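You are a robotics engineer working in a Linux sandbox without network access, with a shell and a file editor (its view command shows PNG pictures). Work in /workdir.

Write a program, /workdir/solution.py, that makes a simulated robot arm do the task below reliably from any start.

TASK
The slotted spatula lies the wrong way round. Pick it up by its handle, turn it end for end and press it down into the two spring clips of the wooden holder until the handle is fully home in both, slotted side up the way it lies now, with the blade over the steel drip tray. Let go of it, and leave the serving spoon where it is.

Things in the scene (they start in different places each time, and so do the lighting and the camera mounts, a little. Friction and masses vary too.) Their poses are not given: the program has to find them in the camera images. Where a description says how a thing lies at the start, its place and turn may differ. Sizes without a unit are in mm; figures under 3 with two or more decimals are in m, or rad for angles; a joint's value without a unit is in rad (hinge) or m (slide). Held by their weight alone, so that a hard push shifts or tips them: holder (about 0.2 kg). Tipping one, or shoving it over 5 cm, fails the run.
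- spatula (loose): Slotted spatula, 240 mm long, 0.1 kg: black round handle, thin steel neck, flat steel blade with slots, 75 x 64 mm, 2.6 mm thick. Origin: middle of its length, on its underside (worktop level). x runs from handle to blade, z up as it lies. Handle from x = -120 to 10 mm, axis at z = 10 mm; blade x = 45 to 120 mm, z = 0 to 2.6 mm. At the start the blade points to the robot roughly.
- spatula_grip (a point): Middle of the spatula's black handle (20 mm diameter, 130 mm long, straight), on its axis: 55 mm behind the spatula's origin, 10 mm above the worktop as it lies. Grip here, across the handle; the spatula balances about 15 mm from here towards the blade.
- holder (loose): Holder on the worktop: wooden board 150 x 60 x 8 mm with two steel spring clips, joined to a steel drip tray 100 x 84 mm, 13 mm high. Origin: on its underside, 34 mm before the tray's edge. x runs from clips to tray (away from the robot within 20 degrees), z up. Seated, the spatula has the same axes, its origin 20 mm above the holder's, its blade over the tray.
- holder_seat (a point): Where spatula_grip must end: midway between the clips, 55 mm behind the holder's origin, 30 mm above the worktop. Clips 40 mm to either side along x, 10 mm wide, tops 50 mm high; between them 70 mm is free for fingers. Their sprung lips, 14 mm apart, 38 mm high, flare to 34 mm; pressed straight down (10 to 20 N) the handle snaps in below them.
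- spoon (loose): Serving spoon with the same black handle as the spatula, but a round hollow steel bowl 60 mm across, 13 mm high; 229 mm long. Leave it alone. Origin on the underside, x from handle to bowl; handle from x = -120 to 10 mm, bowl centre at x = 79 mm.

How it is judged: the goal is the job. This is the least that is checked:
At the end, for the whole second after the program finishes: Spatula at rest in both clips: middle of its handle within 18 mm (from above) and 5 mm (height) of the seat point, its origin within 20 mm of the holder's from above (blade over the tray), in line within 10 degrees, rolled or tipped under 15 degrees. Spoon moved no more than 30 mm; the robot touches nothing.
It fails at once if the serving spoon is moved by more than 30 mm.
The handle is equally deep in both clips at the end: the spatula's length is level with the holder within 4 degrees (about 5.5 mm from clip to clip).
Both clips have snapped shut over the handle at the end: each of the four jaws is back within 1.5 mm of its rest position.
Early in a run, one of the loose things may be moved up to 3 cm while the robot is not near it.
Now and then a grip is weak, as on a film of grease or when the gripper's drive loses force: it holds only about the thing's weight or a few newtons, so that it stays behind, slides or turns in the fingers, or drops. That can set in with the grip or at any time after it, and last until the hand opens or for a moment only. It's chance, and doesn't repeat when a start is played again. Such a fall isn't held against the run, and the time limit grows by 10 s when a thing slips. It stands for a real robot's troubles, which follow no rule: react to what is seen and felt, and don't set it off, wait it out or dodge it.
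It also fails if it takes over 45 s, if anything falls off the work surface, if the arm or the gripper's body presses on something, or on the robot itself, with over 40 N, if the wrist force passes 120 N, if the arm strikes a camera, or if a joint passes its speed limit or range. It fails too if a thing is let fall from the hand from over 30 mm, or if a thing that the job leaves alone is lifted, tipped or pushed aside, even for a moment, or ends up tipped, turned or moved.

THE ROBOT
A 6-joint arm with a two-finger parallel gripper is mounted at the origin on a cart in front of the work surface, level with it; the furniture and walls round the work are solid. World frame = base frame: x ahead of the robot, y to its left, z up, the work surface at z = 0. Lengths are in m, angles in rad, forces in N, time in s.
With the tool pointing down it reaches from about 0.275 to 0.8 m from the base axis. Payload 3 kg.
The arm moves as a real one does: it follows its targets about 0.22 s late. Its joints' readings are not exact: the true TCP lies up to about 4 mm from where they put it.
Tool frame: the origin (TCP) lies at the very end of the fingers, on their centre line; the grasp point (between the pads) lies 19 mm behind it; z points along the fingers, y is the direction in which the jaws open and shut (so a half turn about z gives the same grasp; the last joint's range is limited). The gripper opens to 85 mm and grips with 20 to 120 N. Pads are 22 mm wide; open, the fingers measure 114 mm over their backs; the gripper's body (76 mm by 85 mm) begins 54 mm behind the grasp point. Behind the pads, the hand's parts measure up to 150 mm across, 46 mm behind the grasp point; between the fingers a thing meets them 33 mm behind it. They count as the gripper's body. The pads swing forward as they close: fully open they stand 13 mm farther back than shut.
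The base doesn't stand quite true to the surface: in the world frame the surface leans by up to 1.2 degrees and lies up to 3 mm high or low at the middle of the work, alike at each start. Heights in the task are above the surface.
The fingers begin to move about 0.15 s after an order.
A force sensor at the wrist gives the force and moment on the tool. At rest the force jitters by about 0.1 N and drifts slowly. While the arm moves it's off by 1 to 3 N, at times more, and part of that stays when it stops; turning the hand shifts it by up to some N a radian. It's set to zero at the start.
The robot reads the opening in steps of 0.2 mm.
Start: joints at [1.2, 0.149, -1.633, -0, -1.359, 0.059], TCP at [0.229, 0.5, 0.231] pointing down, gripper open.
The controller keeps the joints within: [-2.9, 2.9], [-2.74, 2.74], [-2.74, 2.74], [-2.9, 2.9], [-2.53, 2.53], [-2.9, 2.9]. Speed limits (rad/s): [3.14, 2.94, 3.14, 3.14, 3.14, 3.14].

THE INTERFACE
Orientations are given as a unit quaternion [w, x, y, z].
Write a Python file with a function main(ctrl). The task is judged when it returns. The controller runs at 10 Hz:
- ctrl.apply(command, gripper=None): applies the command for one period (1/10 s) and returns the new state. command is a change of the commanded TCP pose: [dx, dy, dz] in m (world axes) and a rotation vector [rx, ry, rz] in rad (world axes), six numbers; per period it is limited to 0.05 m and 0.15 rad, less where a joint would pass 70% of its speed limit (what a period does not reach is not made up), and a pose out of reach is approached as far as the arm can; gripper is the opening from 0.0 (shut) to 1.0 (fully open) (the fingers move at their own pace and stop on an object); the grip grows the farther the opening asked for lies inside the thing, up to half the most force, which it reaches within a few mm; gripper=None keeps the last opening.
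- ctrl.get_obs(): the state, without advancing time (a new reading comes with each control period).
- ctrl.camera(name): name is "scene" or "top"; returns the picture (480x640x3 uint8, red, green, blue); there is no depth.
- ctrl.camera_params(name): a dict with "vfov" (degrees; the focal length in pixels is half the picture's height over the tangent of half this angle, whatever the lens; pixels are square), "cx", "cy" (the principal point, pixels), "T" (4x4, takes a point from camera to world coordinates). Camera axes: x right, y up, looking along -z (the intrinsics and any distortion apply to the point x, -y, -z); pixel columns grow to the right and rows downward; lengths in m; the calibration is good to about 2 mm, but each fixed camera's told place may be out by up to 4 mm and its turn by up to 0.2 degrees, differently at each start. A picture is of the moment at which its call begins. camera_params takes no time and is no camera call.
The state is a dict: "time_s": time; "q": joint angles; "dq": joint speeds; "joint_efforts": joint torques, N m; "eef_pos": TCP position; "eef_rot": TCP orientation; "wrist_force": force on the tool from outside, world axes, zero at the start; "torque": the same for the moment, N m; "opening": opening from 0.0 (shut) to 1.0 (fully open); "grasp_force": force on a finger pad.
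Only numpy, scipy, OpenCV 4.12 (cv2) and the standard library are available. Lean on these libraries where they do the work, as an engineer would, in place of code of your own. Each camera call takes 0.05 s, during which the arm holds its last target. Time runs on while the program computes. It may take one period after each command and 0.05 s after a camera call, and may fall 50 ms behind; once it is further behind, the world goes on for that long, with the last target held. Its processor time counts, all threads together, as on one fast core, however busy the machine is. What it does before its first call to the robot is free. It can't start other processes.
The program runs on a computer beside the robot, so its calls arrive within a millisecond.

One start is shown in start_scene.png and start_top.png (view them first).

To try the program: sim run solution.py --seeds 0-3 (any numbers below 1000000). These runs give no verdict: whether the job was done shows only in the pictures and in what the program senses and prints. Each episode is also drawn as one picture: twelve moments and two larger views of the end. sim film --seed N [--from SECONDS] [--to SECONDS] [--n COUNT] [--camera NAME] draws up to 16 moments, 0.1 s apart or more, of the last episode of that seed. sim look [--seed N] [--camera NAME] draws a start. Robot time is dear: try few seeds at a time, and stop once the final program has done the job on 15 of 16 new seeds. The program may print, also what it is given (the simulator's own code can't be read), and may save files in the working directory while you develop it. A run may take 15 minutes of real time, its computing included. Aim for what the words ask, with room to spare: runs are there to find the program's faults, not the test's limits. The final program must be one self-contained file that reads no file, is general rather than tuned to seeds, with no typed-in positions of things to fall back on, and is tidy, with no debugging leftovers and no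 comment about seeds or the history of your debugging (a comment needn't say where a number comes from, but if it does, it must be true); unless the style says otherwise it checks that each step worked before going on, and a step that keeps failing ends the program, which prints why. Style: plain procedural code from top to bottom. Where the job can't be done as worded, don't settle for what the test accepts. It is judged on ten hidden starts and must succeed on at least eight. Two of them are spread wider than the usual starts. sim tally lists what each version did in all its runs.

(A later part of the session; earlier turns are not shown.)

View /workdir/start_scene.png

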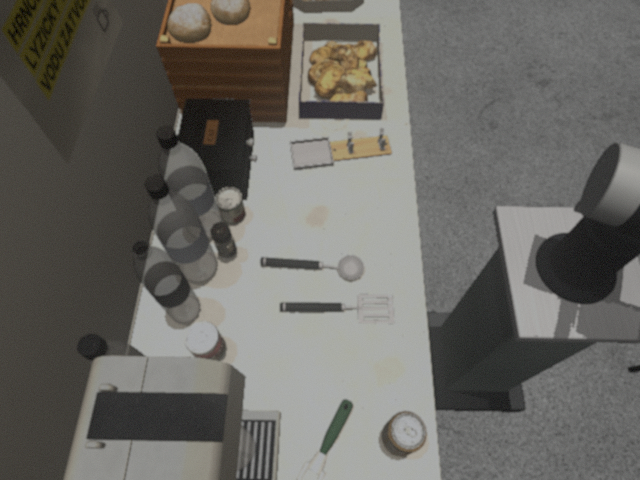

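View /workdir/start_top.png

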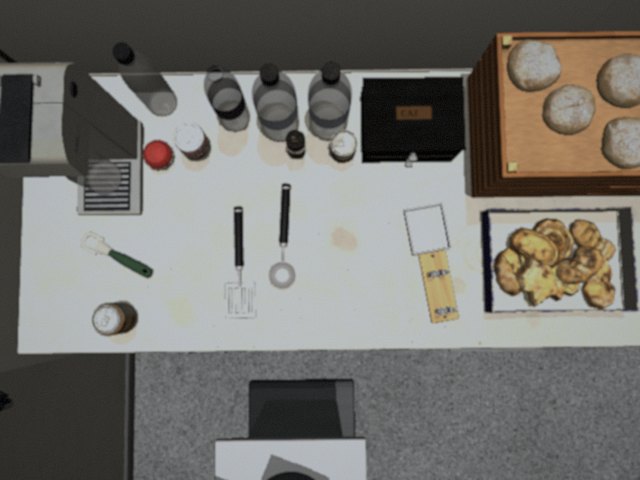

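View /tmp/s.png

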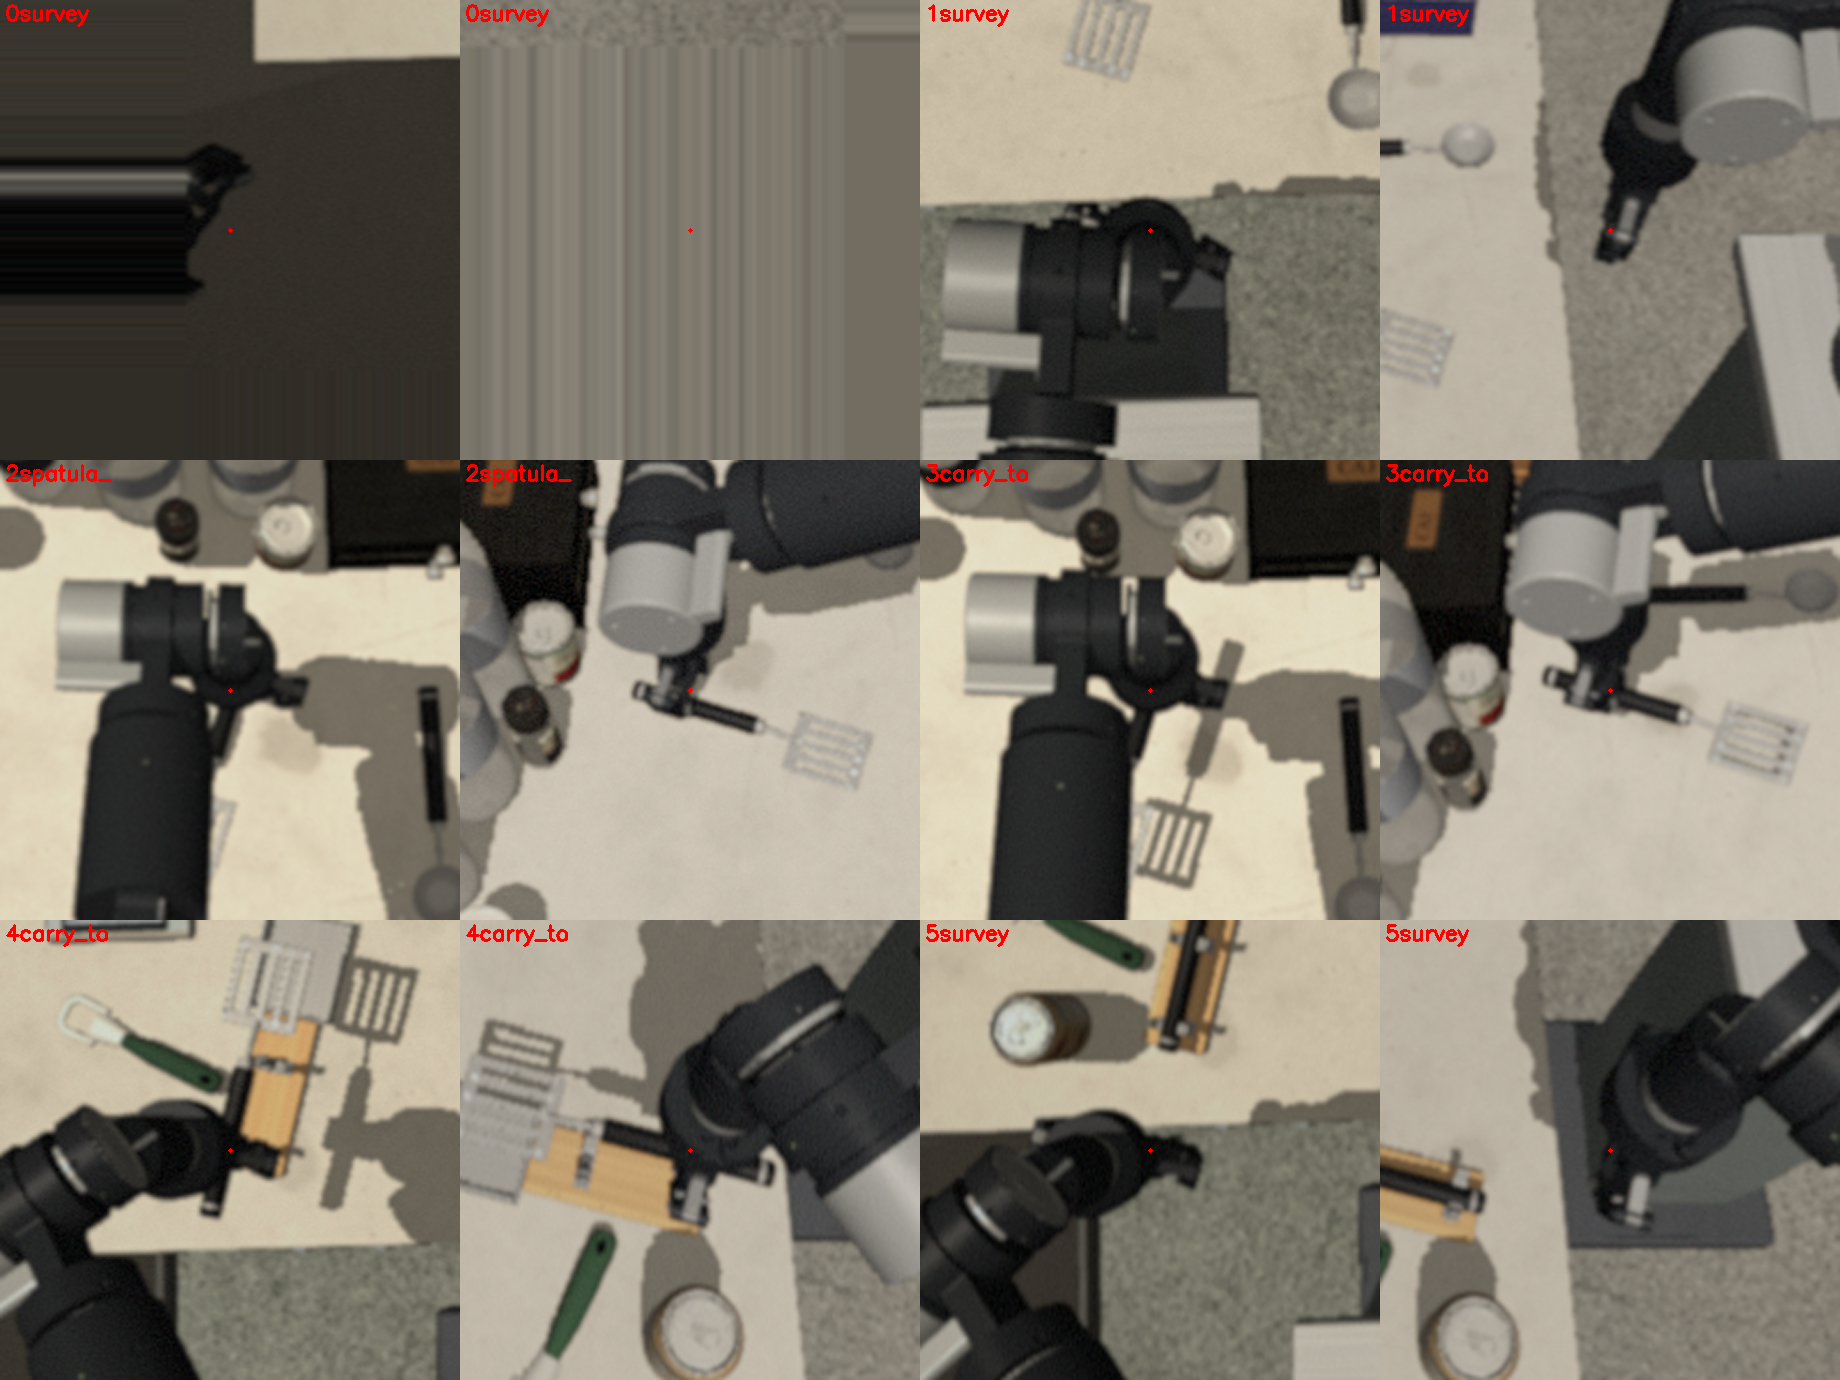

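```bash
cd /workdir; sim film --seed 0 --from 23.4 --to 31 --n 12 --camera scene; cat > t2.py <<'E'
import pickle,numpy as np,solution as S
np.set_printoptions(precision=4,suppress=True,linewidth=200)
class C:
    def __init__(s,d):s.d,s.o=d
    def camera(s,n):return s.d[n][0]
    def camera_params(s,n):return s.d[n][1]
    def get_obs(s):return s.o
IM=pickle.load(open('logs/3022.pkl','rb'))[1]
r=dict(ctrl=C(IM['5survey']),camera_shifts=np.zeros((2,3)),aligned=False)
V=S.take_views(r)
for b in S.find_bars(V[0], "wood", 1, 0.15, 0.06, np.arange(-0.8, 0.81, 0.1), 3): print(b,S.fit(S.board_score,V[:1],b,.024,.009,yaw=.32))
print(S.fit(S.board_score,V[:1],np.array([.4865,.248,.008,-.25,0]),.006,.006,yaw=.04))
E
python3 t2.py
```

```text
picture: /workdir/pics/part_0_0.png
[ 0.488  0.236  0.01  -0.2    0.   ] (array([ 0.4862,  0.2482,  0.01  , -0.195 ,  0.    ]), np.float32(0.38732195))
[ 0.668 -0.4    0.01  -0.8    0.   ] (array([ 0.6819, -0.4173,  0.01  , -0.495 ,  0.    ]), np.float32(0.1173399))
[ 0.472 -0.48   0.01  -0.6    0.   ] (array([ 0.4697, -0.4742,  0.01  , -0.245 ,  0.    ]), np.float32(0.16955566))
(array([ 0.4865,  0.2511,  0.008 , -0.25  ,  0.    ]), np.float32(0.53468513))
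```

View /workdir/pics/part_0_0.png

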